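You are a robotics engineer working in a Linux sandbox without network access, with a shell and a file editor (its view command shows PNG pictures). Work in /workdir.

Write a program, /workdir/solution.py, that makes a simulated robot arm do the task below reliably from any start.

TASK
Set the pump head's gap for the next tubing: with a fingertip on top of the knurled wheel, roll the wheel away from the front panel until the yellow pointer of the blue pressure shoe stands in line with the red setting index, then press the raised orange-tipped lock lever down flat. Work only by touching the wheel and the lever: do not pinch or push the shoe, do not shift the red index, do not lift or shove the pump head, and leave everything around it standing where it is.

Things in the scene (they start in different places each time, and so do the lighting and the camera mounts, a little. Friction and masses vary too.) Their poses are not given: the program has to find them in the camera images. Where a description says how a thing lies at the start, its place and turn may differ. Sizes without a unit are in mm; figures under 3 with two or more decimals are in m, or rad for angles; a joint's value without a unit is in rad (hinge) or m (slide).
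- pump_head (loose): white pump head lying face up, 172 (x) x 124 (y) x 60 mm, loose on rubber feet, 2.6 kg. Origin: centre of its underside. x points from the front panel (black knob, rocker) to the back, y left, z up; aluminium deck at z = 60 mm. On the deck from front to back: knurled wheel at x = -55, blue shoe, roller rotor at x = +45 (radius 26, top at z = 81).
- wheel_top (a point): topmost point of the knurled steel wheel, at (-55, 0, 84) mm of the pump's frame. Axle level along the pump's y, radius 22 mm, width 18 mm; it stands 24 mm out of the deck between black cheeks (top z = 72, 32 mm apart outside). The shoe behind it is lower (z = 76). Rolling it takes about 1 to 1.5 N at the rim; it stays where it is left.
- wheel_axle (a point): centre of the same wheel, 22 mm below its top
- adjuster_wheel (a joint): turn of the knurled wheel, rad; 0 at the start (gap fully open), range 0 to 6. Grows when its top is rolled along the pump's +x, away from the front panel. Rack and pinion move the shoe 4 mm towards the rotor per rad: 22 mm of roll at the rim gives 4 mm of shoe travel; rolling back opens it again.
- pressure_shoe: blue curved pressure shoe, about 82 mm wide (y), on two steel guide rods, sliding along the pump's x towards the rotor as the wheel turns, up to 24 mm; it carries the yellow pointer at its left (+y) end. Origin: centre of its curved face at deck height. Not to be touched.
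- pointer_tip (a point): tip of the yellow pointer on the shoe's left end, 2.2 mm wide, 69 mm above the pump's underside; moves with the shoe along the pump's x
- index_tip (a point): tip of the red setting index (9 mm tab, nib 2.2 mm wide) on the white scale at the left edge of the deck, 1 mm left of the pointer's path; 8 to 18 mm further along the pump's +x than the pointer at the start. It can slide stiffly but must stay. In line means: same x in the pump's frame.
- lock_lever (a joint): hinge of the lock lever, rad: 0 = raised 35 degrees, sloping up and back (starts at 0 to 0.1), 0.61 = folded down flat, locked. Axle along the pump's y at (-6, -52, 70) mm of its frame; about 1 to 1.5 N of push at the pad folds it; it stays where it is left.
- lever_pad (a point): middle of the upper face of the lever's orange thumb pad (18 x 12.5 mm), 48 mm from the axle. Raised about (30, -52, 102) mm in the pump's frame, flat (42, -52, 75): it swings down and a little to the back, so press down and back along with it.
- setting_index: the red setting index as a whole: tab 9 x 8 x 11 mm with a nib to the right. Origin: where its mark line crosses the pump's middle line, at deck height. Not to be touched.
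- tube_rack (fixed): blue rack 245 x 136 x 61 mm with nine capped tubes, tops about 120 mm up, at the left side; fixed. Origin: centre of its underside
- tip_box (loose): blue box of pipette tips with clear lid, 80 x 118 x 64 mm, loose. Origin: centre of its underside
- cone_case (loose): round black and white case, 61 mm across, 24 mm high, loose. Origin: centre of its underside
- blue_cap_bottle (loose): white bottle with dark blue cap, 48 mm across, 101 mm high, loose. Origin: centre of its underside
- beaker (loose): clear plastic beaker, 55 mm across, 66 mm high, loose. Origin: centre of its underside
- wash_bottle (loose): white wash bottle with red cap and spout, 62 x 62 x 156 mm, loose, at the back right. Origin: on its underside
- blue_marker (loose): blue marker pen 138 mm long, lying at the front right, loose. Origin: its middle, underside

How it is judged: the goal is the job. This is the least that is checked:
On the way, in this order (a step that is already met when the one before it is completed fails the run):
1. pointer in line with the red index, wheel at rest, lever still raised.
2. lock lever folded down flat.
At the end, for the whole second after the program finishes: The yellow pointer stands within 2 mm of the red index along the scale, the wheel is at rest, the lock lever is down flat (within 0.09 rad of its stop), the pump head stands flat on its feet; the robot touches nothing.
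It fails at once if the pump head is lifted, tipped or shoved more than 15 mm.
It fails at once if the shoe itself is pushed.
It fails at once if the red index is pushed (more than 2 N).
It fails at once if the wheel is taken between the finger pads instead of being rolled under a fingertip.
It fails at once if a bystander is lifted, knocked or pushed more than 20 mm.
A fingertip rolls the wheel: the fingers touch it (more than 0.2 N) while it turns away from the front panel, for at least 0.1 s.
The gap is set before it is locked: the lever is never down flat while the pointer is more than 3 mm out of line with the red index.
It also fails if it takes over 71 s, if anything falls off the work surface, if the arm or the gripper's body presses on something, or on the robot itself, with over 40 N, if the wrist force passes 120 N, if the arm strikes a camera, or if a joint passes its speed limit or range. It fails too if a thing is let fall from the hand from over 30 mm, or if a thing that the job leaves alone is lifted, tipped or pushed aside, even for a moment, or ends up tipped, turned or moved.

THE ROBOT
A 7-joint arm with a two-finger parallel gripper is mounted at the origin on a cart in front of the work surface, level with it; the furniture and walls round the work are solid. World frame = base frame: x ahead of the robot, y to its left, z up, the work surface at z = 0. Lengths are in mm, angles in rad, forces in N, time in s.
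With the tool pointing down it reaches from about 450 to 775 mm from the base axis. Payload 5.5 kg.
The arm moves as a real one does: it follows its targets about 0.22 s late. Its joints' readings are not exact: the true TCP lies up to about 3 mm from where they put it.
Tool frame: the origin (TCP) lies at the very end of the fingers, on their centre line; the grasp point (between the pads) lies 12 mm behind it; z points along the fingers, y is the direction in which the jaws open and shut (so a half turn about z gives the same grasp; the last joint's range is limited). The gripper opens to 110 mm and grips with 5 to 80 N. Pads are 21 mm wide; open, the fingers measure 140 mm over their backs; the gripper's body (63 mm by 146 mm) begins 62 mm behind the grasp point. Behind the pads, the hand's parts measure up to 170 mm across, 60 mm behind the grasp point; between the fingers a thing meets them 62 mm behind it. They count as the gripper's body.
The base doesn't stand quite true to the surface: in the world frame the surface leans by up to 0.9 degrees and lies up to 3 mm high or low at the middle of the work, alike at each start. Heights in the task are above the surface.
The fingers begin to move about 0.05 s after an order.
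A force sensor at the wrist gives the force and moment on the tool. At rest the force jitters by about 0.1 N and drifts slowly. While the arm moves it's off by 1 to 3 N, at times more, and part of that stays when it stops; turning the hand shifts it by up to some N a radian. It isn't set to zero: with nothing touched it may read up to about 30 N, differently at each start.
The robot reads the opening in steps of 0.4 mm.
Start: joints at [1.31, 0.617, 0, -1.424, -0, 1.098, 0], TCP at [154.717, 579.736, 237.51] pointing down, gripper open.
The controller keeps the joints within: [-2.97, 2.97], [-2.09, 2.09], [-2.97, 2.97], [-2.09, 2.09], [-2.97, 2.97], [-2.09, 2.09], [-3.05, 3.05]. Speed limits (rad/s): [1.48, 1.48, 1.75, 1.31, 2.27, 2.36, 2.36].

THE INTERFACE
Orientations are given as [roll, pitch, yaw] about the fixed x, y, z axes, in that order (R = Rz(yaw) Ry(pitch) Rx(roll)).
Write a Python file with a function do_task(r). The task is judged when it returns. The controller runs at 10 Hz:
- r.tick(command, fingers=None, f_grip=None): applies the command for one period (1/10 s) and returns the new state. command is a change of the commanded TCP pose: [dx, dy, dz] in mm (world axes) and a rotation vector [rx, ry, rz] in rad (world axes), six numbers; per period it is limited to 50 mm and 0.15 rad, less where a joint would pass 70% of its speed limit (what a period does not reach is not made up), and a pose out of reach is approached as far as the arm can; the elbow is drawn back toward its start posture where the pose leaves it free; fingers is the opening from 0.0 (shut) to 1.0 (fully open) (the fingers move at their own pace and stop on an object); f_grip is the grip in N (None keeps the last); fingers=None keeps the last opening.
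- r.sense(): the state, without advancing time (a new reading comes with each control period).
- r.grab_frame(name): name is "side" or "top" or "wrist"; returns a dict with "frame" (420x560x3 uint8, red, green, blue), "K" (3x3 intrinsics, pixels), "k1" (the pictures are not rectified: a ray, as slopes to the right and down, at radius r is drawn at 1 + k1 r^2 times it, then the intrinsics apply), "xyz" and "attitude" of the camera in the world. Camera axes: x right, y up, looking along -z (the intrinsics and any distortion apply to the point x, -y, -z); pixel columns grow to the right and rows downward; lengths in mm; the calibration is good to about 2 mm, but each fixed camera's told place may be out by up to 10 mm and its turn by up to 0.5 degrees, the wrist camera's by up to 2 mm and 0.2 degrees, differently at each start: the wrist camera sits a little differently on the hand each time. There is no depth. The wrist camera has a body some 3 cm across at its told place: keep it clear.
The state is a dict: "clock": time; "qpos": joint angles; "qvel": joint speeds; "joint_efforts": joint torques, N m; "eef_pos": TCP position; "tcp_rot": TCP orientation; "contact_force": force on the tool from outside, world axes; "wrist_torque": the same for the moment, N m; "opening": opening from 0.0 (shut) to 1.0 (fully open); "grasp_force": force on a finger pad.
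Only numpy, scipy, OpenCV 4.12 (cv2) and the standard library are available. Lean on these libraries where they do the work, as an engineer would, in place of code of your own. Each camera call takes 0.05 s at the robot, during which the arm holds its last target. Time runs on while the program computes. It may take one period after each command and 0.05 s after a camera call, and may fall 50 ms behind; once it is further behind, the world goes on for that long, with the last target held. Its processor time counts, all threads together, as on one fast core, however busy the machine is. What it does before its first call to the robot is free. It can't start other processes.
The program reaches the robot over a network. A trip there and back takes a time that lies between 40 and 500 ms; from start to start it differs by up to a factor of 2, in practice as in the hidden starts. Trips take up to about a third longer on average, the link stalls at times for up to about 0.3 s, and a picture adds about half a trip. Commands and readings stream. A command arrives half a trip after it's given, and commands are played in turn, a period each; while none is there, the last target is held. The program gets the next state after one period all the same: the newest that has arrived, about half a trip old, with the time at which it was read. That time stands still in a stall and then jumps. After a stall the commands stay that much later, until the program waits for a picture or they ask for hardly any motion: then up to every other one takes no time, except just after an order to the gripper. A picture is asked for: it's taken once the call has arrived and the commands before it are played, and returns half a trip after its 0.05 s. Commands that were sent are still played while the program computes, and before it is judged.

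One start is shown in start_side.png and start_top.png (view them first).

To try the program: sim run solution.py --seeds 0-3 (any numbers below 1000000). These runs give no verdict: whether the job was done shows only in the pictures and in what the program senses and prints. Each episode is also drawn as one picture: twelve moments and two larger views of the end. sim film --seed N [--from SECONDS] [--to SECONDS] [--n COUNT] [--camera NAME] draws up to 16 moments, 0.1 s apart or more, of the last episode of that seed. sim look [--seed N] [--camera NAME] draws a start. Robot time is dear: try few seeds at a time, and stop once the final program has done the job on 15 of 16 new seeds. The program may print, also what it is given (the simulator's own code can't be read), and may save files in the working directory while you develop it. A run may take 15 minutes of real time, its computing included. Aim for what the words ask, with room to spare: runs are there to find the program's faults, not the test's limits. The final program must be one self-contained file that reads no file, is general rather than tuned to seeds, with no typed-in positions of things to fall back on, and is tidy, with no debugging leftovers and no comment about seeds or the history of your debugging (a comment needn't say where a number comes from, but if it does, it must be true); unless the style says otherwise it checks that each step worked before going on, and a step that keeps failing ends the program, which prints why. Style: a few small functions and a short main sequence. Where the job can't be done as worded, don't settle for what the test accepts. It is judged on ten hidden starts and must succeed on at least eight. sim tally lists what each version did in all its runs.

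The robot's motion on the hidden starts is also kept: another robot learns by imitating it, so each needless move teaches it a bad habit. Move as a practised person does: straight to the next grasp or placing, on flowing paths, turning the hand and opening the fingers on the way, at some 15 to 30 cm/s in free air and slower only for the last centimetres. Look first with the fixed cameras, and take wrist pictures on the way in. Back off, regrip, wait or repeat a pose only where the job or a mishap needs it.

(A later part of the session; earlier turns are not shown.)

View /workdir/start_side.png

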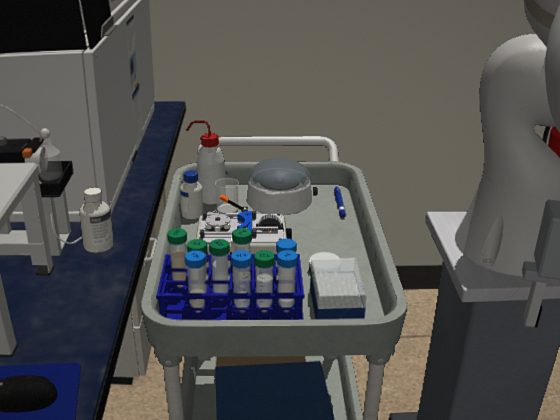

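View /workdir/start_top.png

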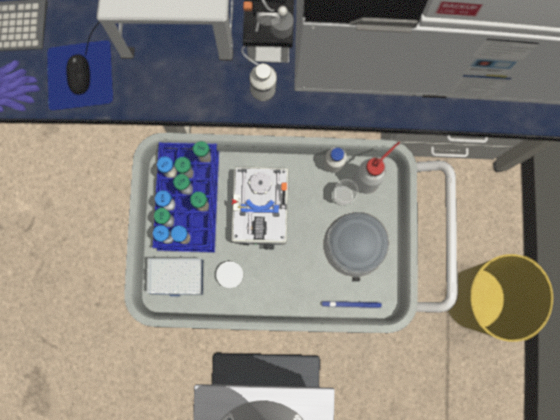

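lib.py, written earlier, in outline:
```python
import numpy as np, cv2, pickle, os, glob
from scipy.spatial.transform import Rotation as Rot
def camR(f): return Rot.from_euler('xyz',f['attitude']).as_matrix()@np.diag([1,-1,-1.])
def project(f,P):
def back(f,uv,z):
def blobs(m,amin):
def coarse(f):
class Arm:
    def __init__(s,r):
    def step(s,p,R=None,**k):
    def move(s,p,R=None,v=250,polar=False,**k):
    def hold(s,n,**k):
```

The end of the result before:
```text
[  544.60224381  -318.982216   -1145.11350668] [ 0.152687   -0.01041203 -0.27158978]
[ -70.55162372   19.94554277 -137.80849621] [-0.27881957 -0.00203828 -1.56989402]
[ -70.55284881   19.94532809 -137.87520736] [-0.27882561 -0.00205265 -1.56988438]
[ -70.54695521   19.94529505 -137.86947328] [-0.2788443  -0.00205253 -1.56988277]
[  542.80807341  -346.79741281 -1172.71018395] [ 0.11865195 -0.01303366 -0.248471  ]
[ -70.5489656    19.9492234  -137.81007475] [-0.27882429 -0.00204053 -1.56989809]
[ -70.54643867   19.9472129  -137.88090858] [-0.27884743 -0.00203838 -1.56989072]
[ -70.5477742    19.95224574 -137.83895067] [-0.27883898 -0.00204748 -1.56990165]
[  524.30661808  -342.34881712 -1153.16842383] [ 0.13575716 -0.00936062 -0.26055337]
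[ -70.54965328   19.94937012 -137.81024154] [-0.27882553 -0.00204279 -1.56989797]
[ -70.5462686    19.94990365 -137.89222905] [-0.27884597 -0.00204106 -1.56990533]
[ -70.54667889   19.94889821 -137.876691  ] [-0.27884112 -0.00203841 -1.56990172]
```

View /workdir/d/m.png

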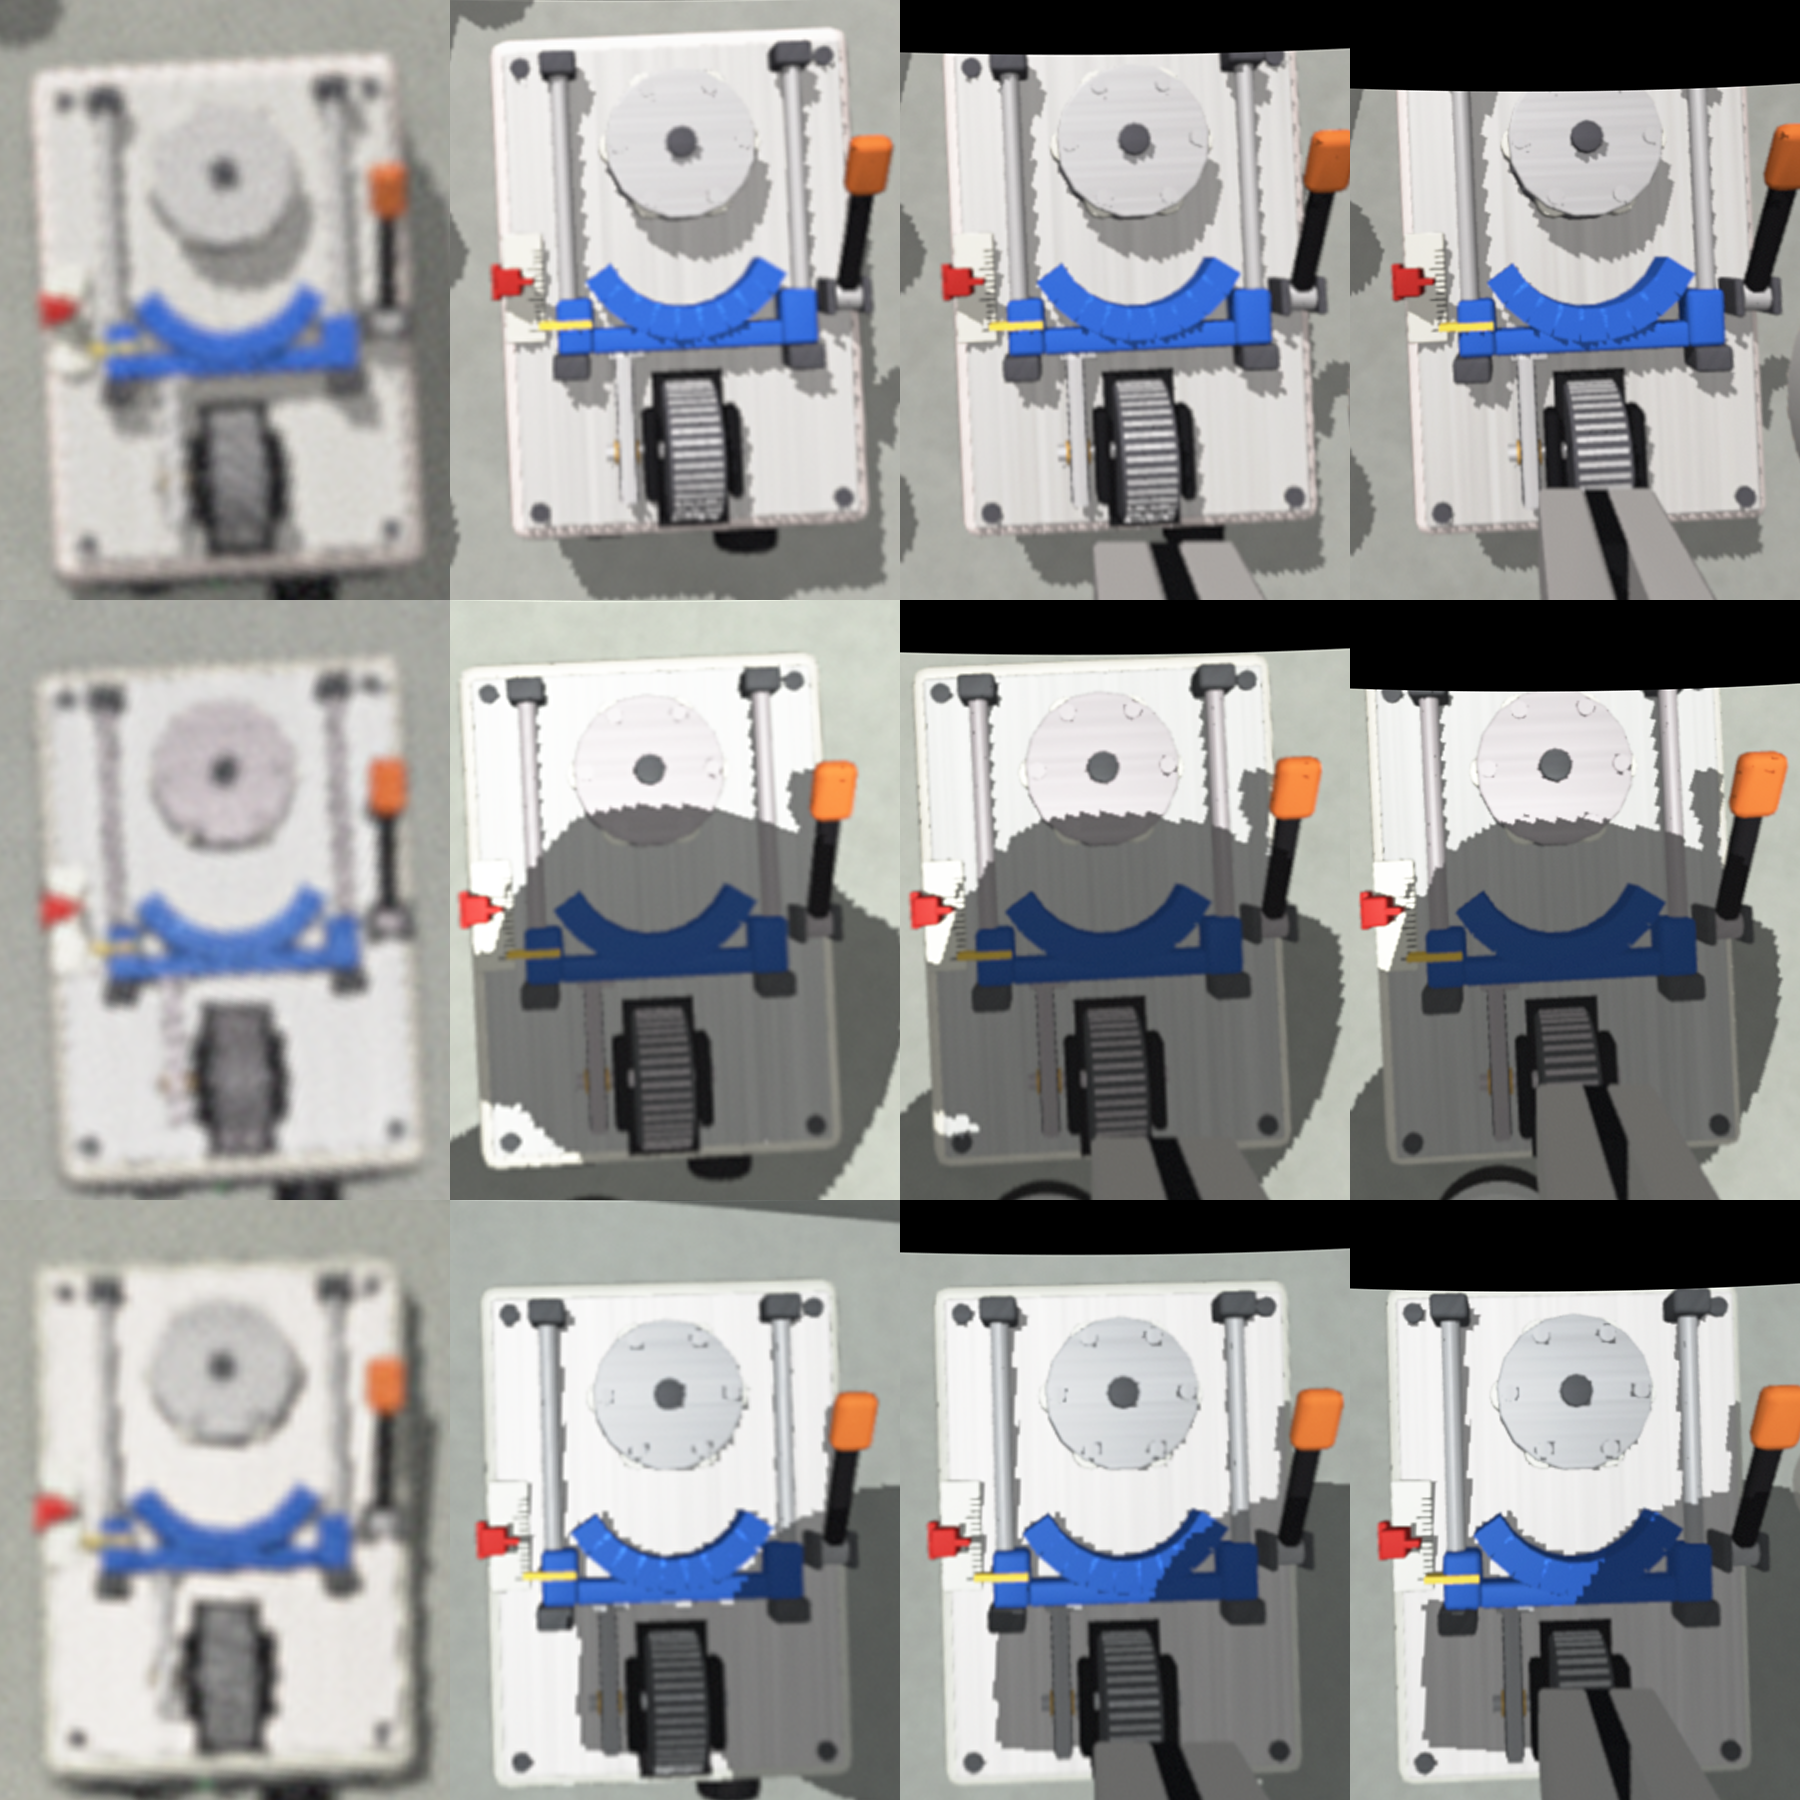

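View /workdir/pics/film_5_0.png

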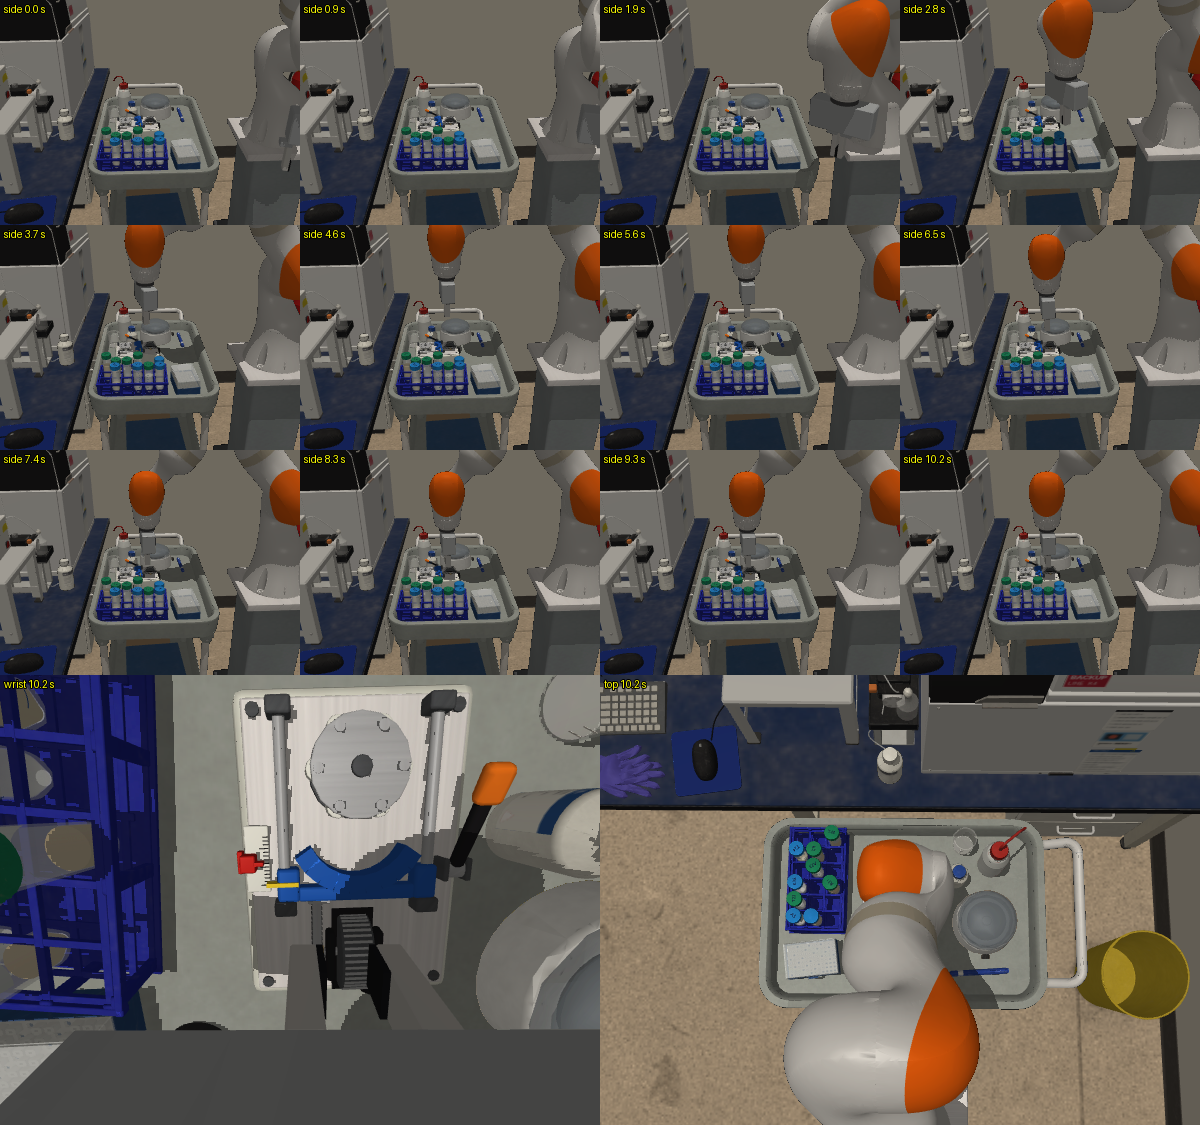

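```bash
cd /workdir; cat > an2.py <<'E'
from lib import *
from scipy.optimize import minimize, least_squares
from scipy.ndimage import map_coordinates as mc
np.set_printoptions(precision=2,suppress=True,linewidth=150)
t=np.linspace(0,2*np.pi,24,endpoint=False); C=np.c_[np.cos(t),np.sin(t),0*t]
def tri(fs,uvs):
    return least_squares(lambda P:np.concatenate([project(f,P)-u for f,u in zip(fs,uvs)]),[500,0,60])
for n in sorted(glob.glob('d/a_*')):
    fr,_=pickle.load(open(n,'rb'))
    xy,a=coarse(fr[0][0]); Rz=Rot.from_euler('z',a)
    pts={}
    for nm,p,rad in (('fl',(-72,48,61),3.2),('fr',(-72,-54,61),3.2),('rl',(74,52,61),3.2),('rr',(76,-50,61),3.2),('hub',(45,0,83),4.7)):
        fs=[];uvs=[]
        for f,s in fr[1:5]:
            L=np.log(f['frame'].mean(2)+5)
            def sc(c,rad=rad):
                o=project(f,c[:,None]+C*(rad+.9)); i=project(f,c[:,None]+C*(rad-.9))
                return np.tanh((mc(L,o[...,::-1].transpose(2,0,1),order=1)-mc(L,i[...,::-1].transpose(2,0,1),order=1))/.5).mean(1)
            c0=Rz.apply(p)+np.r_[xy,0]
            g=np.mgrid[-12:12:.5,-12:12:.5,0:1].reshape(3,-1).T+c0
            c=g[sc(g).argmax()]; g=np.mgrid[-1:1:.05,-1:1:.05,0:1].reshape(3,-1).T+c; S=sc(g); w=np.maximum(S-S.max()*.93,0); c=w@g/w.sum()
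            u=project(f,c)
            if u[1]>12 and S.max()>.4: fs.append(f);uvs.append(u)
        if len(fs)>1: o=tri(fs,uvs); pts[nm]=o.x; print(nm,len(fs),o.x,np.abs(o.fun).max())
    for nm in ('red','yel','org','blue'):
        fs=[];uvs=[]
        for f,s in fr[1:5]:
            h,sa,v=cv2.split(cv2.cvtColor(f['frame'],cv2.COLOR_RGB2HSV))
            m={'red':((h<5)|(h>172))&(sa>130),'yel':(h>20)&(h<33)&(sa>110),'org':(h>7)&(h<18)&(sa>150),'blue':(h>105)&(h<114)&(sa>150)}[nm]
            e=project(f,Rz.apply({'red':(0,55,70),'yel':(-12,40,70),'org':(30,-52,100),'blue':(-10,0,75)}[nm])+np.r_[xy,0])
            c=min(blobs(m,20),key=lambda b:np.linalg.norm(b[0]-e))[0]; fs.append(f);uvs.append(c)
        o=tri(fs,uvs); pts[nm]=o.x
    d=pts['fl']-pts['fr']; yaw=np.arctan2(d[1],d[0])-np.pi/2; print('yaw',yaw,a)
    for k,v in pts.items(): print('  ',k,Rot.from_euler('z',-yaw).apply(v-np.r_[pts['hub'][:2],0])+[45,0,0])
    f,s=fr[3]
    cv2.imwrite(f'd/z{n[4:7]}.png',cv2.resize(f['frame'][90:330,180:440,::-1],None,fx=4,fy=4,interpolation=cv2.INTER_CUBIC))
E
python3 an2.py; python3 -c "
import cv2,glob,numpy as np
cv2.imwrite('d/m.png',np.hstack([cv2.imread(n) for n in sorted(glob.glob('d/z*'))][::2]))"
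```

View /workdir/d/m.png

```text
fl 4 [403.39   4.36  60.73] 0.5914708186069788
fr 4 [431.71 -92.4   61.65] 0.3406186293669293
rr 2 [ 661.24 -122.06 -261.96] 4.218466818632123
hub 4 [531.34 -12.61  80.84] 0.6061471958884113
yaw 0.2846783160033888 0.22710562947250823
   fl [-73.03  52.22  60.73]
   fr [-73.03 -48.59  61.65]
   rr [ 138.93 -141.53 -261.96]
   hub [45.    0.   80.84]
   red [ 4.66 58.52 63.6 ]
   yel [-9.62 39.81 75.04]
   org [ 33.29 -51.39  98.76]
   blue [-9.32 -3.18 73.36]
fl 4 [442.82  36.2   62.41] 0.8446515632739136
fr 4 [477.54 -58.66  63.79] 0.6880678887370664
rl 2 [584.38  86.37  57.47] 0.5082472522253454
rr 2 [614.58  -9.77  67.5 ] 0.26444061221940274
hub 4 [571.87  26.95  84.57] 1.0832873801020924
yaw 0.3508547027305504 0.28514783426714263
   fl [-73.01  53.04  62.41]
   fr [-73.01 -47.97  63.79]
   rl [77.17 51.5  57.47]
   rr [ 72.49 -49.16  67.5 ]
   hub [45.    0.   84.57]
   red [ 4.74 59.57 62.37]
   yel [-9.91 40.63 73.3 ]
   org [ 34.17 -50.66 100.8 ]
   blue [-8.1  -1.48 80.78]
fr 4 [495.62 -63.83  63.66] 0.8317483843280797
rl 4 [631.79  51.67  59.15] 1.4493166144564498
rr 4 [639.83 -47.45  66.48] 0.4926818172035041
hub 4 [606.81  -1.84  85.91] 0.9550169511738886
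Traceback (most recent call last):
  File "/workdir/an2.py", line 33, in <module>
    d=pts['fl']-pts['fr']; yaw=np.arctan2(d[1],d[0])-np.pi/2; print('yaw',yaw,a)
      ~~~^^^^^^
KeyError: 'fl'
```

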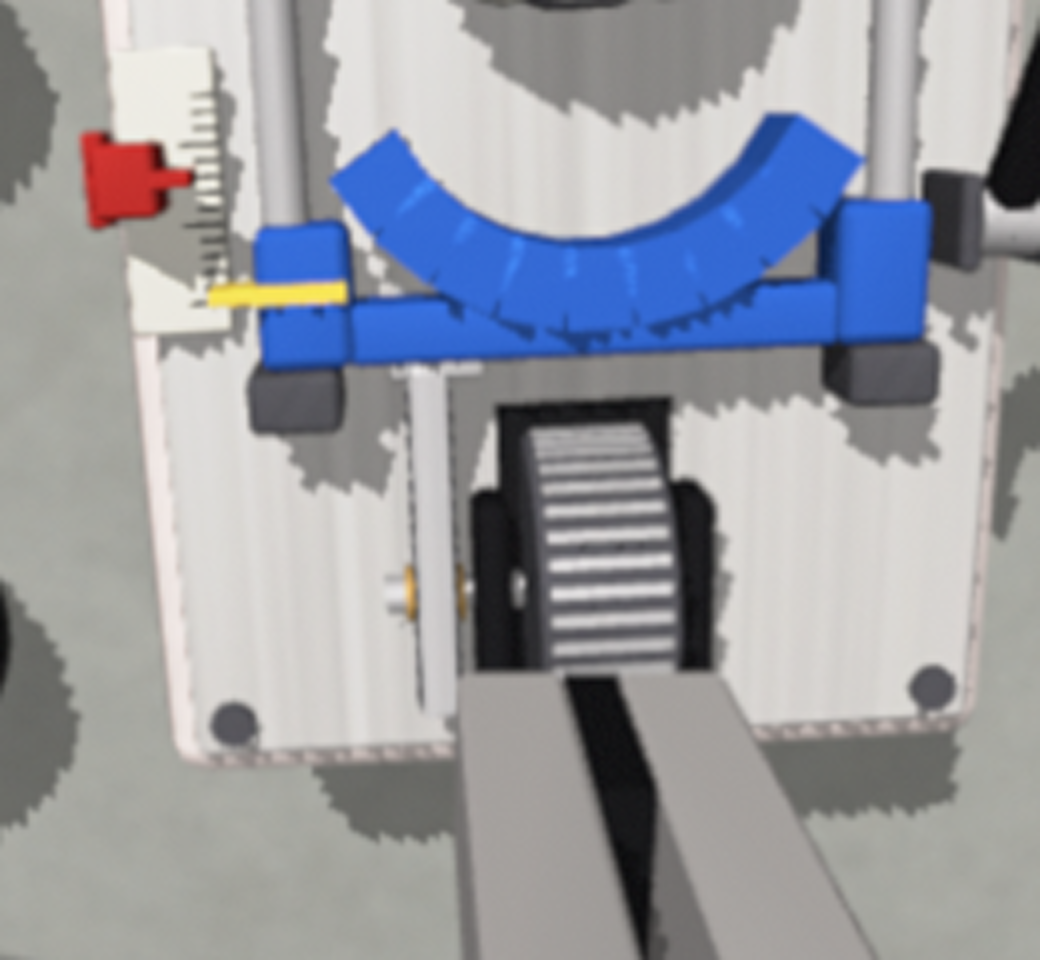

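```bash
cd /workdir; cat >> lib.py <<'E'
from scipy.optimize import minimize
from scipy.ndimage import map_coordinates
DISCS=np.array([[74,50.5,60.5,3.2],[74,-50.5,60.5,3.2],[-74,50.5,60.5,3.2],[-74,-50.5,60.5,3.2],[45,0,83,4.7]])
def tow(pose,P):
    return Rot.from_euler('z',pose[3]).apply(P)+pose[:3]
def fine(f,pose):
    L=np.log(cv2.GaussianBlur(f['frame'].mean(2),(0,0),.6)+5)
    t=np.linspace(0,2*np.pi,12,endpoint=False); C=np.c_[np.cos(t),np.sin(t),0*t]
    M=np.concatenate([d[:3]+C*(d[3]+e) for e in (1.3,-1.3) for d in DISCS])
    def sc(pose,sh=np.zeros((1,3))):
        uv=project(f,tow(pose,M)+sh[:,None])
        v=map_coordinates(L,[uv[...,1],uv[...,0]],order=1,mode='nearest').reshape(len(sh),2,-1)
        return np.tanh((v[:,0]-v[:,1])/.4).mean(1)
    g=np.mgrid[-21:22:1.5,-21:22:1.5,0:1].reshape(3,-1).T
    best=[]
    for da in np.arange(-.14,.141,.02):
        p=pose+[0,0,0,da]; S=sc(p,g); best.append((S.max(),p+np.r_[g[S.argmax()],0]))
    p=max(best,key=lambda b:b[0])[1]
    o=minimize(lambda p:-sc(p)[0],p,method='Nelder-Mead',options=dict(initial_simplex=p+np.r_[np.zeros((1,4)),np.diag([1,1,3,.01])],xatol=.02,fatol=1e-4))
    return o.x,-o.fun
E
cat > an3.py <<'E'
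from lib import *
import time
np.set_printoptions(precision=3,suppress=True,linewidth=150)
for n in sorted(glob.glob('d/a_*')):
    fr,_=pickle.load(open(n,'rb'))
    xy,a=coarse(fr[0][0]); print(xy,a)
    for f,s in fr[1:5]:
        t=time.time();print(fine(f,np.r_[xy,0,a]),time.time()-t)
E
python3 an3.py
cat > p2.py <<'E'
np.set_printoptions(precision=2,suppress=True,linewidth=150)
def do_task(r):
    A=Arm(r); fr=[]
    f=r.grab_frame('top'); fr.append((f,A.s)); xy,a=coarse(f); pose=np.r_[xy,0,a-.04]
    W=lambda p: tow(pose,p)
    def snap():
        f=r.grab_frame('wrist'); fr.append((f,r.sense())); return f
    A.move(W([-45,15,180]),down(pose[3]),polar=True,fingers=.15); A.hold(4)
    pose,q=fine(snap(),pose); print(pose,q)
    for p in ([20,40,150],[-20,-50,150],[-90,70,160],[-120,0,130],[-55,15.5,95]):
        A.move(W(p),down(pose[3]));A.hold(4); snap()
    A.hold(3)
    F0=np.mean([l[1]['contact_force'] for l in A.log[-3:]],0); n0=len(A.log)
    A.move(W([-55,15.5,89]));A.hold(4)
    while A.s['contact_force'][2]-F0[2]<5 and A.p[2]>pose[2]+76: A.step(A.p-[0,0,.2])
    A.hold(8); snap()
    u=Rot.from_euler('z',pose[3]).apply([1,0,0.])
    for i in range(16): A.step(A.p+u*1)
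    A.hold(6); snap()
    A.move(A.p+[0,0,10]);A.hold(6); snap()
    Ri=Rot.from_euler('z',-pose[3])
    for p,s in A.log[n0:]: print('%.1f'%s['clock'],Ri.apply(p-pose[:3]),Ri.apply(s['eef_pos']-pose[:3]),Ri.apply(s['contact_force']-F0),s['opening'].__round__(3),s['grasp_force'])
    pickle.dump((fr,A.log,pose),open(f'/workdir/d/b_{xy[0]:.0f}_{xy[1]:.0f}.pkl','wb'))
E
cat lib.py p2.py > t.py; sim run t.py --seeds 11
```

```text
[482.558 -22.934] 0.22710562947250823
(array([488.295, -24.129,  -0.05 ,   0.273]), np.float64(0.8993522364721882)) 0.15144610404968262
(array([488.349, -24.37 ,  -0.426,   0.274]), np.float64(0.8437461091536278)) 0.14698553085327148
(array([488.3  , -25.369,  -0.638,   0.267]), np.float64(0.5207851624930644)) 0.1558535099029541
(array([487.964, -25.123,  -1.337,   0.273]), np.float64(0.5181971906648578)) 0.1561717987060547
[535.013   6.927] 0.28514783426714263
(array([529.555,  13.247,   2.408,   0.333]), np.float64(0.9180810887821258)) 0.1495075225830078
(array([530.001,  12.588,   2.502,   0.333]), np.float64(0.9275924575507041)) 0.15459012985229492
(array([529.954,  12.394,   2.286,   0.335]), np.float64(0.8338192961294564)) 0.15475845336914062
(array([529.953,  12.318,   2.156,   0.334]), np.float64(0.8617461868109952)) 0.1601572036743164
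[573.658  -7.243] 0.07580961202516456
(array([562.347,  -5.821,   1.784,   0.104]), np.float64(0.9397057686344407)) 0.14566802978515625
(array([562.271,  -6.44 ,   0.97 ,   0.104]), np.float64(0.9222707984842395)) 0.14613986015319824
(array([562.367,  -6.969,   1.161,   0.103]), np.float64(0.9255144256481387)) 0.15097880363464355
(array([562.341,  -7.202,   1.174,   0.102]), np.float64(0.9249944423156001)) 0.14722228050231934
seed 11: ran (23.78 s, 0.12 s of it while the program computed)
  peaks (forces smoothed over 0.04 s; joint_speed as a share of its limit): {'wrist_N': 1.84, 'joint_speed': 0.34}
  printed:
    [488.01 -24.29  -0.54   0.27] 0.8871583447485407
    11.1 [-55.   15.5  92. ] [-31.03   8.85  99.99] [ 0.04  0.11 -0.04] 0.149 0.0
    11.2 [-55.   15.5  89. ] [-31.01   8.83  99.88] [ 0.01 -0.08  0.39] 0.149 0.0
    11.3 [-55.   15.5  89. ] [-30.99   8.85  98.68] [0.27 0.04 0.33] 0.149 0.0
    11.4 [-55.   15.5  89. ] [-31.01   8.85  96.58] [-0.1   0.21 -0.05] 0.149 0.0
    11.5 [-55.   15.5  89. ] [-31.04   8.86  95.09] [ 0.21  0.07 -0.1 ] 0.149 0.0
    11.6 [-55.   15.5  89. ] [-31.04   8.85  94.42] [ 0.15  0.12 -0.04] 0.149 0.0
    11.7 [-55.   15.5  88.8] [-31.03   8.84  94.15] [0.23 0.07 0.16] 0.149 0.0
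    11.8 [-55.   15.5  88.6] [-31.04   8.82  94.04] [0.15 0.18 0.25] 0.149 0.0
    11.9 [-55.   15.5  88.4] [-31.03   8.85  93.92] [-0.04  0.12  0.23] 0.149 0.0
    12.0 [-55.   15.5  88.2] [-31.03   8.85  93.76] [0.22 0.27 0.23] 0.149 0.0
    12.1 [-55.   15.5  88. ] [-31.02   8.85  93.58] [0.16 0.09 0.39] 0.149 0.0
    12.2 [-55.   15.5  87.8] [-31.02   8.86  93.38] [0.18 0.21 0.21] 0.149 0.0
    12.3 [-55.   15.5  87.6] [-31.02   8.85  93.18] [ 0.19 -0.09  0.19] 0.149 0.0
    12.4 [-55.   15.5  87.4] [-31.02   8.85  92.98] [0.22 0.17 0.33] 0.149 0.0
    12.5 [-55.   15.5  87.2] [-31.03   8.84  92.79] [-0.02  0.11  0.16] 0.149 0.0
    12.6 [-55.   15.5  87. ] [-31.03   8.85  92.57] [-0.1   0.01  0.24] 0.149 0.0
    12.7 [-55.   15.5  86.8] [-31.03   8.83  92.39] [0.19 0.07 0.05] 0.149 0.0
    12.8 [-55.   15.5  86.6] [-31.03   8.84  92.18] [0.1  0.04 0.17] 0.149 0.0
    12.9 [-55.   15.5  86.4] [-31.02   8.86  91.98] [-0.03  0.19  0.2 ] 0.149 0.0
    13.0 [-55.   15.5  86.2] [-31.03   8.85  91.78] [0.08 0.23 0.24] 0.149 0.0
    13.1 [-55.   15.5  86. ] [-31.03   8.84  91.58] [0.14 0.21 0.24] 0.149 0.0
    13.2 [-55.   15.5  85.8] [-31.03   8.85  91.39] [0.18 0.25 0.03] 0.149 0.0
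    13.3 [-55.   15.5  85.6] [-31.03   8.85  91.17] [0.08 0.3  0.15] 0.149 0.0
    13.4 [-55.   15.5  85.4] [-31.03   8.85  90.99] [0.25 0.22 0.03] 0.149 0.0
    13.5 [-55.   15.5  85.2] [-31.03   8.85  90.78] [-0.13  0.36  0.11] 0.149 0.0
    13.6 [-55.   15.5  85. ] [-31.03   8.85  90.58] [-0.1   0.33  0.01] 0.149 0.0
    13.7 [-55.   15.5  84.8] [-31.03   8.84  90.38] [-0.02  0.19  0.07] 0.149 0.0
    13.8 [-55.   15.5  84.6] [-31.03   8.85  90.18] [-0.08  0.29 -0.02] 0.149 0.0
    13.9 [-55.   15.5  84.4] [-31.03   8.85  89.98] [0.23 0.08 0.19] 0.149 0.0
    14.0 [-55.   15.5  84.2] [-31.03   8.85  89.78] [0.15 0.28 0.16] 0.149 0.0
    14.1 [-55.   15.5  84. ] [-31.03   8.84  89.58] [-0.11  0.4   0.07] 0.149 0.0
    14.2 [-55.   15.5  83.8] [-31.03   8.85  89.38] [-0.05  0.32  0.09] 0.149 0.0
    14.3 [-55.   15.5  83.6] [-31.03   8.84  89.17] [0.08 0.38 0.01] 0.149 0.0
    14.4 [-55.   15.5  83.4] [-31.03   8.84  88.98] [-0.14  0.36  0.22] 0.149 0.0
    14.5 [-55.   15.5  83.2] [-31.02   8.85  88.77] [-0.    0.24  0.03] 0.149 0.0
    14.6 [-55.   15.5  83. ] [-31.03   8.85  88.58] [-0.02  0.49  0.3 ] 0.149 0.0
    14.7 [-55.   15.5  82.8] [-31.03   8.85  88.38] [-0.1   0.29  0.33] 0.149 0.0
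    14.8 [-55.   15.5  82.6] [-31.03   8.84  88.19] [0.05 0.31 0.25] 0.149 0.0
    14.9 [-55.   15.5  82.4] [-31.03   8.83  87.97] [0.27 0.25 0.55] 0.149 0.0
    15.0 [-55.   15.5  82.2] [-31.04   8.83  87.79] [0.07 0.25 0.5 ] 0.149 0.0
    15.1 [-55.   15.5  82. ] [-31.03   8.85  87.58] [0.13 0.23 0.35] 0.149 0.0
    15.2 [-55.   15.5  81.8] [-31.02   8.88  87.39] [-0.13  0.25  0.28] 0.149 0.0
    15.3 [-55.   15.5  81.6] [-31.03   8.85  87.18] [0.21 0.37 0.31] 0.149 0.0
    15.4 [-55.   15.5  81.4] [-31.04   8.81  86.97] [-0.01  0.12  0.25] 0.149 0.0
    15.5 [-55.   15.5  81.2] [-31.03   8.84  86.79] [-0.11  0.14  0.26] 0.149 0.0
    15.6 [-55.   15.5  81. ] [-31.03   8.85  86.58] [0.14 0.32 0.48] 0.149 0.0
    15.7 [-55.   15.5  80.8] [-31.02   8.88  86.38] [0.07 0.22 0.37] 0.149 0.0
    15.8 [-55.   15.5  80.6] [-31.03   8.84  86.19] [0.11 0.01 0.42] 0.149 0.0
    15.9 [-55.   15.5  80.4] [-31.03   8.84  85.99] [0.09 0.23 0.31] 0.149 0.0
    16.0 [-55.   15.5  80.2] [-31.03   8.85  85.78] [0.14 0.17 0.41] 0.149 0.0
    16.1 [-55.   15.5  80. ] [-31.03   8.85  85.58] [0.12 0.29 0.33] 0.149 0.0
    16.2 [-55.   15.5  79.8] [-31.03   8.85  85.38] [0.21 0.14 0.38] 0.149 0.0
    16.3 [-55.   15.5  79.6] [-31.03   8.85  85.18] [0.2  0.17 0.43] 0.149 0.0
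    16.4 [-55.   15.5  79.4] [-31.03   8.84  84.99] [0.22 0.27 0.51] 0.149 0.0
    16.5 [-55.   15.5  79.2] [-31.04   8.82  84.78] [-0.08  0.05  0.37] 0.149 0.0
    16.6 [-55.   15.5  79. ] [-31.03   8.85  84.59] [0.01 0.06 0.27] 0.149 0.0
    16.7 [-55.   15.5  78.8] [-31.02   8.88  84.38] [0.04 0.34 0.43] 0.149 0.0
    16.8 [-55.   15.5  78.6] [-31.03   8.85  84.19] [-0.06  0.35  0.19] 0.149 0.0
    16.9 [-55.   15.5  78.4] [-31.03   8.85  83.98] [0.24 0.26 0.17] 0.149 0.0
    17.0 [-55.   15.5  78.2] [-31.03   8.85  83.78] [0.11 0.22 0.13] 0.149 0.0
    17.1 [-55.   15.5  78. ] [-31.03   8.85  83.58] [0.01 0.35 0.03] 0.149 0.0
    17.2 [-55.   15.5  77.8] [-31.03   8.85  83.38] [-0.01  0.09  0.1 ] 0.149 0.0
    17.3 [-55.   15.5  77.6] [-31.03   8.84  83.19] [-0.05  0.05  0.1 ] 0.149 0.0
    17.4 [-55.   15.5  77.4] [-31.03   8.85  82.99] [-0.01  0.17  0.43] 0.149 0.0
    17.5 [-55.   15.5  77.2] [-31.03   8.85  82.79] [-0.06  0.15  0.05] 0.149 0.0
    17.6 [-55.   15.5  77. ] [-31.03   8.85  82.58] [0.14 0.1  0.06] 0.149 0.0
    17.7 [-55.   15.5  76.8] [-31.03   8.84  82.39] [ 0.1   0.06 -0.03] 0.149 0.0
    17.8 [-55.   15.5  76.6] [-31.03   8.85  82.18] [0.35 0.02 0.09] 0.149 0.0
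    17.9 [-55.   15.5  76.4] [-31.03   8.85  81.99] [0.17 0.17 0.14] 0.149 0.0
    18.0 [-55.   15.5  76.2] [-31.03   8.85  81.77] [ 0.21  0.03 -0.01] 0.149 0.0
    18.1 [-55.   15.5  76. ] [-31.03   8.85  81.58] [-0.13 -0.08  0.06] 0.149 0.0
    18.2 [-55.   15.5  76. ] [-31.03   8.84  81.38] [ 0.11  0.06 -0.01] 0.149 0.0
    18.3 [-55.   15.5  76. ] [-31.03   8.83  81.19] [ 0.15  0.09 -0.2 ] 0.149 4.8670159822350456e-05
    18.4 [-55.   15.5  76. ] [-31.03   8.86  81.07] [0.29 0.06 0.08] 0.149 0.017020217492245138
    18.5 [-55.   15.5  76. ] [-31.03   8.84  81.02] [ 0.22 -0.04  0.11] 0.149 0.039581096498295665
    18.6 [-55.   15.5  76. ] [-31.04   8.81  81.  ] [0.01 0.08 0.21] 0.149 0.04497694972087629
    18.7 [-55.   15.5  76. ] [-31.02   8.84  80.99] [0.14 0.13 0.04] 0.149 0.04533098952379078
    18.8 [-55.   15.5  76. ] [-31.03   8.84  80.99] [0.   0.05 0.16] 0.149 0.0461704091867432
    18.9 [-55.   15.5  76. ] [-31.03   8.84  80.99] [0.31 0.12 0.04] 0.149 0.04552901766146533
    19.2 [-54.   15.5  76. ] [-31.02   8.85  80.99] [0.06 0.14 0.25] 0.149 0.04178943199804053
    19.3 [-53.   15.5  76. ] [-30.98   8.87  80.98] [-0.03  0.19  0.1 ] 0.149 0.02509794750949368
    19.4 [-52.   15.5  76. ] [-30.54   8.86  80.99] [-0.06  0.2   0.01] 0.149 0.0
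    19.5 [-51.   15.5  76. ] [-29.8    8.86  80.99] [-0.02  0.17  0.24] 0.149 0.0
    19.6 [-50.   15.5  76. ] [-28.94   8.83  80.99] [0.03 0.01 0.18] 0.149 0.0
    19.7 [-49.   15.5  76. ] [-28.     8.84  80.98] [0.26 0.1  0.14] 0.149 0.0
    19.8 [-48.   15.5  76. ] [-27.01   8.87  80.98] [0.05 0.04 0.21] 0.149 0.0
    19.9 [-47.   15.5  76. ] [-26.02   8.85  80.98] [ 0.02 -0.26  0.05] 0.149 0.0
    20.0 [-46.   15.5  76. ] [-25.04   8.82  80.98] [ 0.15  0.12 -0.  ] 0.149 0.0
    20.1 [-45.   15.5  76. ] [-24.03   8.85  80.98] [-0.16 -0.15  0.13] 0.149 0.0
    20.2 [-44.   15.5  76. ] [-23.03   8.85  80.98] [ 0.18 -0.09  0.13] 0.149 0.0
    20.3 [-43.   15.5  76. ] [-22.02   8.87  80.98] [-0.07  0.22  0.41] 0.149 0.0
    20.4 [-42.   15.5  76. ] [-21.03   8.85  80.99] [-0.05  0.07  0.14] 0.149 0.0
    20.5 [-41.   15.5  76. ] [-20.04   8.83  80.98] [-0.06  0.34  0.  ] 0.149 0.0
    20.6 [-40.   15.5  76. ] [-19.03   8.83  80.99] [0.01 0.18 0.07] 0.149 0.0
    20.7 [-39.   15.5  76. ] [-18.03   8.85  80.99] [-0.06  0.23 -0.06] 0.149 0.0
    20.8 [-39.   15.5  76. ] [-17.02   8.87  80.98] [-0.18  0.35  0.24] 0.149 0.0
    20.9 [-39.   15.5  76. ] [-16.06   8.85  80.98] [-0.18  0.05  0.01] 0.149 0.0
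    21.0 [-39.   15.5  76. ] [-15.47   8.83  80.98] [-0.17  0.37  0.31] 0.149 0.0
    21.1 [-39.   15.5  76. ] [-15.2    8.84  80.98] [-0.03  0.28  0.22] 0.149 0.0
    21.2 [-39.   15.5  76. ] [-15.1    8.85  80.98] [-0.14  0.27  0.35] 0.149 0.0
    21.3 [-39.   15.5  76. ] [-15.05   8.85  80.99] [-0.13  0.24  0.14] 0.149 0.0
    21.6 [-39.   15.5  81. ] [-15.04   8.84  80.98] [0.08 0.12 0.27] 0.149 0.0
    21.7 [-39.   15.5  86. ] [-15.06   8.83  81.24] [-0.26  0.42 -0.42] 0.149 0.0
    21.8 [-39.   15.5  86. ] [-15.08   8.87  83.4 ] [-0.55  0.35 -0.69] 0.149 0.0
    21.9 [-39.   15.5  86. ] [-15.02   8.84  86.92] [-0.07  0.6   0.58] 0.149 0.0
    22.0 [-39.   15.5  86. ] [-14.97   8.84  89.27] [-0.24  0.53  0.71] 0.149 0.0
    22.1 [-39.   15.5  86. ] [-14.99   8.86  90.31] [-0.1   0.16  0.27] 0.149 0.0
    22.2 [-39.   15.5  86. ] [-15.01   8.84  90.73] [0.12 0.17 0.33] 0.149 0.0
    22.3 [-39.   15.5  86. ] [-15.02   8.85  90.88] [0.05 0.14 0.2 ] 0.149 0.0
seed 11 drawn, picture: /workdir/pics/film_6_11.png
1 run
```

```bash
cd /workdir; sed -i 's/\[-120,0,130\],//; s/\[-90,70,160\]/[-90,50,160]/' p2.py; sed -i "s/for p,s in A.log\[n0:\]: print/for p,s in A.log[n0+12:]: print/" p2.py; cat lib.py p2.py > t.py; sim run t.py --seeds 0
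```

```text
seed 0: ran (20.27 s, 0.12 s of it while the program computed)
  peaks (forces smoothed over 0.04 s; joint_speed as a share of its limit): {'wrist_N': 19.26, 'joint_speed': 0.33}
  printed:
    [562.5   -5.92   1.89   0.1 ] 0.9141684264456383
    11.4 [-55.   15.5  87.6] [-55.    15.49  88.2 ] [ 0.03  0.   -0.14] 0.149 0.0
    11.5 [-55.   15.5  87.4] [-55.    15.5   88.02] [-0.02  0.23 -0.2 ] 0.149 0.0
    11.6 [-55.   15.5  87.2] [-55.    15.5   87.81] [ 0.12  0.33 -0.06] 0.149 0.0
    11.7 [-55.   15.5  87. ] [-55.    15.5   87.61] [0.01 0.07 0.09] 0.149 0.0
    11.8 [-55.   15.5  86.8] [-55.   15.5  87.4] [0.27 0.18 0.08] 0.149 0.0
    11.9 [-55.   15.5  86.6] [-55.   15.5  87.2] [ 0.08  0.09 -0.1 ] 0.149 0.0
    12.0 [-55.   15.5  86.4] [-55.    15.5   87.02] [ 0.24  0.31 -0.1 ] 0.149 0.0
    12.1 [-55.   15.5  86.2] [-55.    15.5   86.81] [ 0.29  0.34 -0.11] 0.149 0.0
    12.2 [-55.   15.5  86. ] [-55.    15.5   86.61] [ 0.28  0.08 -0.09] 0.149 0.0
    12.3 [-55.   15.5  85.8] [-55.    15.5   86.41] [ 0.25  0.19 -0.22] 0.149 0.0
    12.4 [-55.   15.5  85.6] [-55.    15.49  86.23] [ 0.34  0.3  -0.12] 0.149 0.0
    12.5 [-55.   15.5  85.4] [-55.    15.5   86.03] [ 0.18  0.48 -0.05] 0.149 0.0
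    12.6 [-55.   15.5  85.2] [-55.    15.5   85.83] [ 0.3   0.47 -0.17] 0.149 0.0
    12.7 [-55.   15.5  85. ] [-55.    15.49  85.62] [ 0.23  0.25 -0.09] 0.149 0.0
    12.8 [-55.   15.5  84.8] [-55.    15.5   85.43] [0.27 0.22 0.  ] 0.149 0.0
    12.9 [-55.   15.5  84.6] [-55.    15.5   85.22] [0.23 0.44 0.05] 0.149 0.0
    13.0 [-55.   15.5  84.4] [-55.    15.49  85.02] [0.37 0.25 0.03] 0.149 0.0
    13.1 [-55.   15.5  84.2] [-55.    15.5   84.83] [0.53 0.29 0.02] 0.149 0.0
    13.2 [-55.   15.5  84. ] [-55.    15.5   84.63] [0.29 0.36 0.22] 0.149 0.0
    13.3 [-55.   15.5  83.8] [-55.    15.5   84.43] [ 0.23  0.32 -0.04] 0.149 0.0
    13.4 [-55.   15.5  83.6] [-55.    15.5   84.22] [ 0.35  0.23 -0.08] 0.149 0.0
    13.5 [-55.   15.5  83.4] [-55.01  15.5   84.03] [0.13 0.39 0.02] 0.149 0.0
    13.6 [-55.   15.5  83.2] [-55.    15.5   83.82] [ 0.19  0.14 -0.09] 0.149 0.0
    13.7 [-55.   15.5  83. ] [-55.    15.49  83.62] [0.19 0.28 0.04] 0.149 0.0
    13.8 [-55.   15.5  82.8] [-55.    15.49  83.42] [0.15 0.15 0.05] 0.149 0.0
    13.9 [-55.   15.5  82.6] [-55.    15.5   83.23] [0.09 0.18 0.2 ] 0.149 0.0
    14.0 [-55.   15.5  82.4] [-55.    15.5   83.02] [-0.09  0.28  0.29] 0.149 0.0
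    14.1 [-55.   15.5  82.2] [-55.    15.5   82.81] [0.23 0.31 0.11] 0.149 0.0
    14.2 [-55.   15.5  82. ] [-55.    15.5   82.63] [0.13 0.46 0.16] 0.149 0.0
    14.3 [-55.   15.5  81.8] [-55.    15.5   82.42] [0.15 0.21 0.15] 0.149 0.0
    14.4 [-55.   15.5  81.6] [-54.99  15.5   82.24] [-0.21  0.39  1.58] 0.149 0.7169760880060494
    14.5 [-55.   15.5  81.4] [-54.97  15.5   82.1 ] [-0.92  0.52  6.32] 0.149 3.107036780565977
    14.6 [-55.   15.5  81.4] [-54.87  15.5   82.01] [-0.99  0.64 10.48] 0.149 5.050278520211577
    14.7 [-55.   15.5  81.4] [-54.76  15.49  81.92] [-1.06  0.83 14.42] 0.149 7.17851079069078
    14.8 [-55.   15.5  81.4] [-54.65  15.49  81.87] [-0.98  1.04 16.9 ] 0.149 8.452518805861473
    14.9 [-55.   15.5  81.4] [-54.61  15.49  81.85] [-1.08  1.12 17.79] 0.149 8.905850853770971
    15.0 [-55.   15.5  81.4] [-54.59  15.49  81.85] [-1.15  1.09 18.25] 0.149 9.070237912237644
    15.1 [-55.   15.5  81.4] [-54.59  15.49  81.84] [-1.08  1.14 18.3 ] 0.149 9.151125513017178
    15.2 [-55.   15.5  81.4] [-54.59  15.49  81.84] [-1.18  1.18 18.34] 0.149 9.177715927362442
    15.3 [-55.   15.5  81.4] [-54.59  15.49  81.84] [-1.05  1.07 18.41] 0.149 9.18805506080389
    15.6 [-54.   15.5  81.4] [-54.59  15.45  81.84] [-1.13  0.63 18.64] 0.149 9.178440067917109
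    15.7 [-53.   15.5  81.4] [-54.57  15.44  81.84] [-1.03  0.3  18.46] 0.149 9.199317824095488
    15.8 [-52.   15.5  81.4] [-54.16  15.44  81.84] [-0.97  0.55 18.43] 0.149 9.219102244824171
    15.9 [-51.   15.5  81.4] [-53.42  15.45  81.85] [-1.08  0.54 18.53] 0.149 9.26513247191906
    16.0 [-50.   15.5  81.4] [-52.53  15.46  81.85] [-1.14  0.9  18.61] 0.149 9.319954253733158
    16.1 [-49.   15.5  81.4] [-51.66  15.48  81.84] [-1.2   0.88 18.99] 0.149 9.369340986013412
    16.2 [-48.   15.5  81.4] [-50.67  15.49  81.85] [-1.31  1.13 18.82] 0.149 9.420987870544195
    16.3 [-47.   15.5  81.4] [-49.6   15.49  81.86] [-1.35  1.19 18.83] 0.149 9.465117752552032
    16.4 [-46.   15.5  81.4] [-48.69  15.5   81.85] [-1.59  0.95 18.84] 0.149 9.499614592641592
    16.4 [-45.   15.5  81.4] [-48.44  15.5   81.86] [-1.69  1.06 19.05] 0.149 9.508515112102032
    16.6 [-44.   15.5  81.4] [-46.64  15.49  81.86] [-1.05  1.29 18.93] 0.149 9.487665659034974
    16.7 [-43.   15.5  81.4] [-45.95  15.49  81.86] [-1.03  1.43 18.66] 0.149 9.315563897544052
    16.8 [-42.   15.5  81.4] [-45.13  15.5   81.85] [-0.83  1.3  17.69] 0.149 8.847355423931731
    16.9 [-41.   15.5  81.4] [-44.13  15.49  81.83] [ 0.06  0.97 16.09] 0.149 8.025499466748443
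    17.0 [-40.   15.5  81.4] [-43.26  15.49  81.79] [-0.05  0.92 14.08] 0.149 7.071806245367043
    17.1 [-39.   15.5  81.4] [-42.22  15.5   81.74] [ 0.46  0.75 11.92] 0.149 5.781434561940841
    17.2 [-39.   15.5  81.4] [-41.36  15.5   81.69] [0.37 0.88 9.3 ] 0.149 4.60436078166822
    17.3 [-39.   15.5  81.4] [-40.36  15.51  81.61] [0.21 0.76 6.4 ] 0.149 3.1774385113385506
    17.4 [-39.   15.5  81.4] [-39.59  15.51  81.54] [0.22 0.35 4.3 ] 0.149 2.161807308148127
    17.5 [-39.   15.5  81.4] [-39.21  15.5   81.5 ] [-0.05  0.36  3.27] 0.149 1.7406135192140937
    17.6 [-39.   15.5  81.4] [-39.06  15.49  81.48] [-0.33  0.16  3.02] 0.149 1.5661165112396702
    17.7 [-39.   15.5  81.4] [-38.99  15.47  81.47] [-0.41  0.04  2.81] 0.149 1.4762229501502588
    18.0 [-39.   15.5  86.4] [-38.95  15.47  81.47] [-0.14 -0.11  2.96] 0.149 1.4309569483157247
    18.1 [-39.   15.5  91.4] [-38.97  15.48  81.58] [ 0.1  -0.1   0.63] 0.149 0.6706031074281782
    18.2 [-39.   15.5  91.4] [-39.05  15.5   83.56] [-0.28 -0.41 -0.82] 0.149 0.0
    18.3 [-39.   15.5  91.4] [-39.01  15.5   86.78] [0.44 0.1  0.58] 0.149 0.0
    18.4 [-39.   15.5  91.4] [-38.95  15.49  89.41] [-0.02  0.3   0.59] 0.149 0.0
    18.5 [-39.   15.5  91.4] [-38.97  15.49  90.67] [0.19 0.13 0.35] 0.149 0.0
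    18.6 [-39.   15.5  91.4] [-38.99  15.49  91.09] [ 0.16  0.3  -0.2 ] 0.149 0.0
    18.7 [-39.   15.5  91.4] [-39.    15.5   91.29] [0.29 0.37 0.09] 0.149 0.0
seed 0 drawn, picture: /workdir/pics/film_7_0.png
1 run
```

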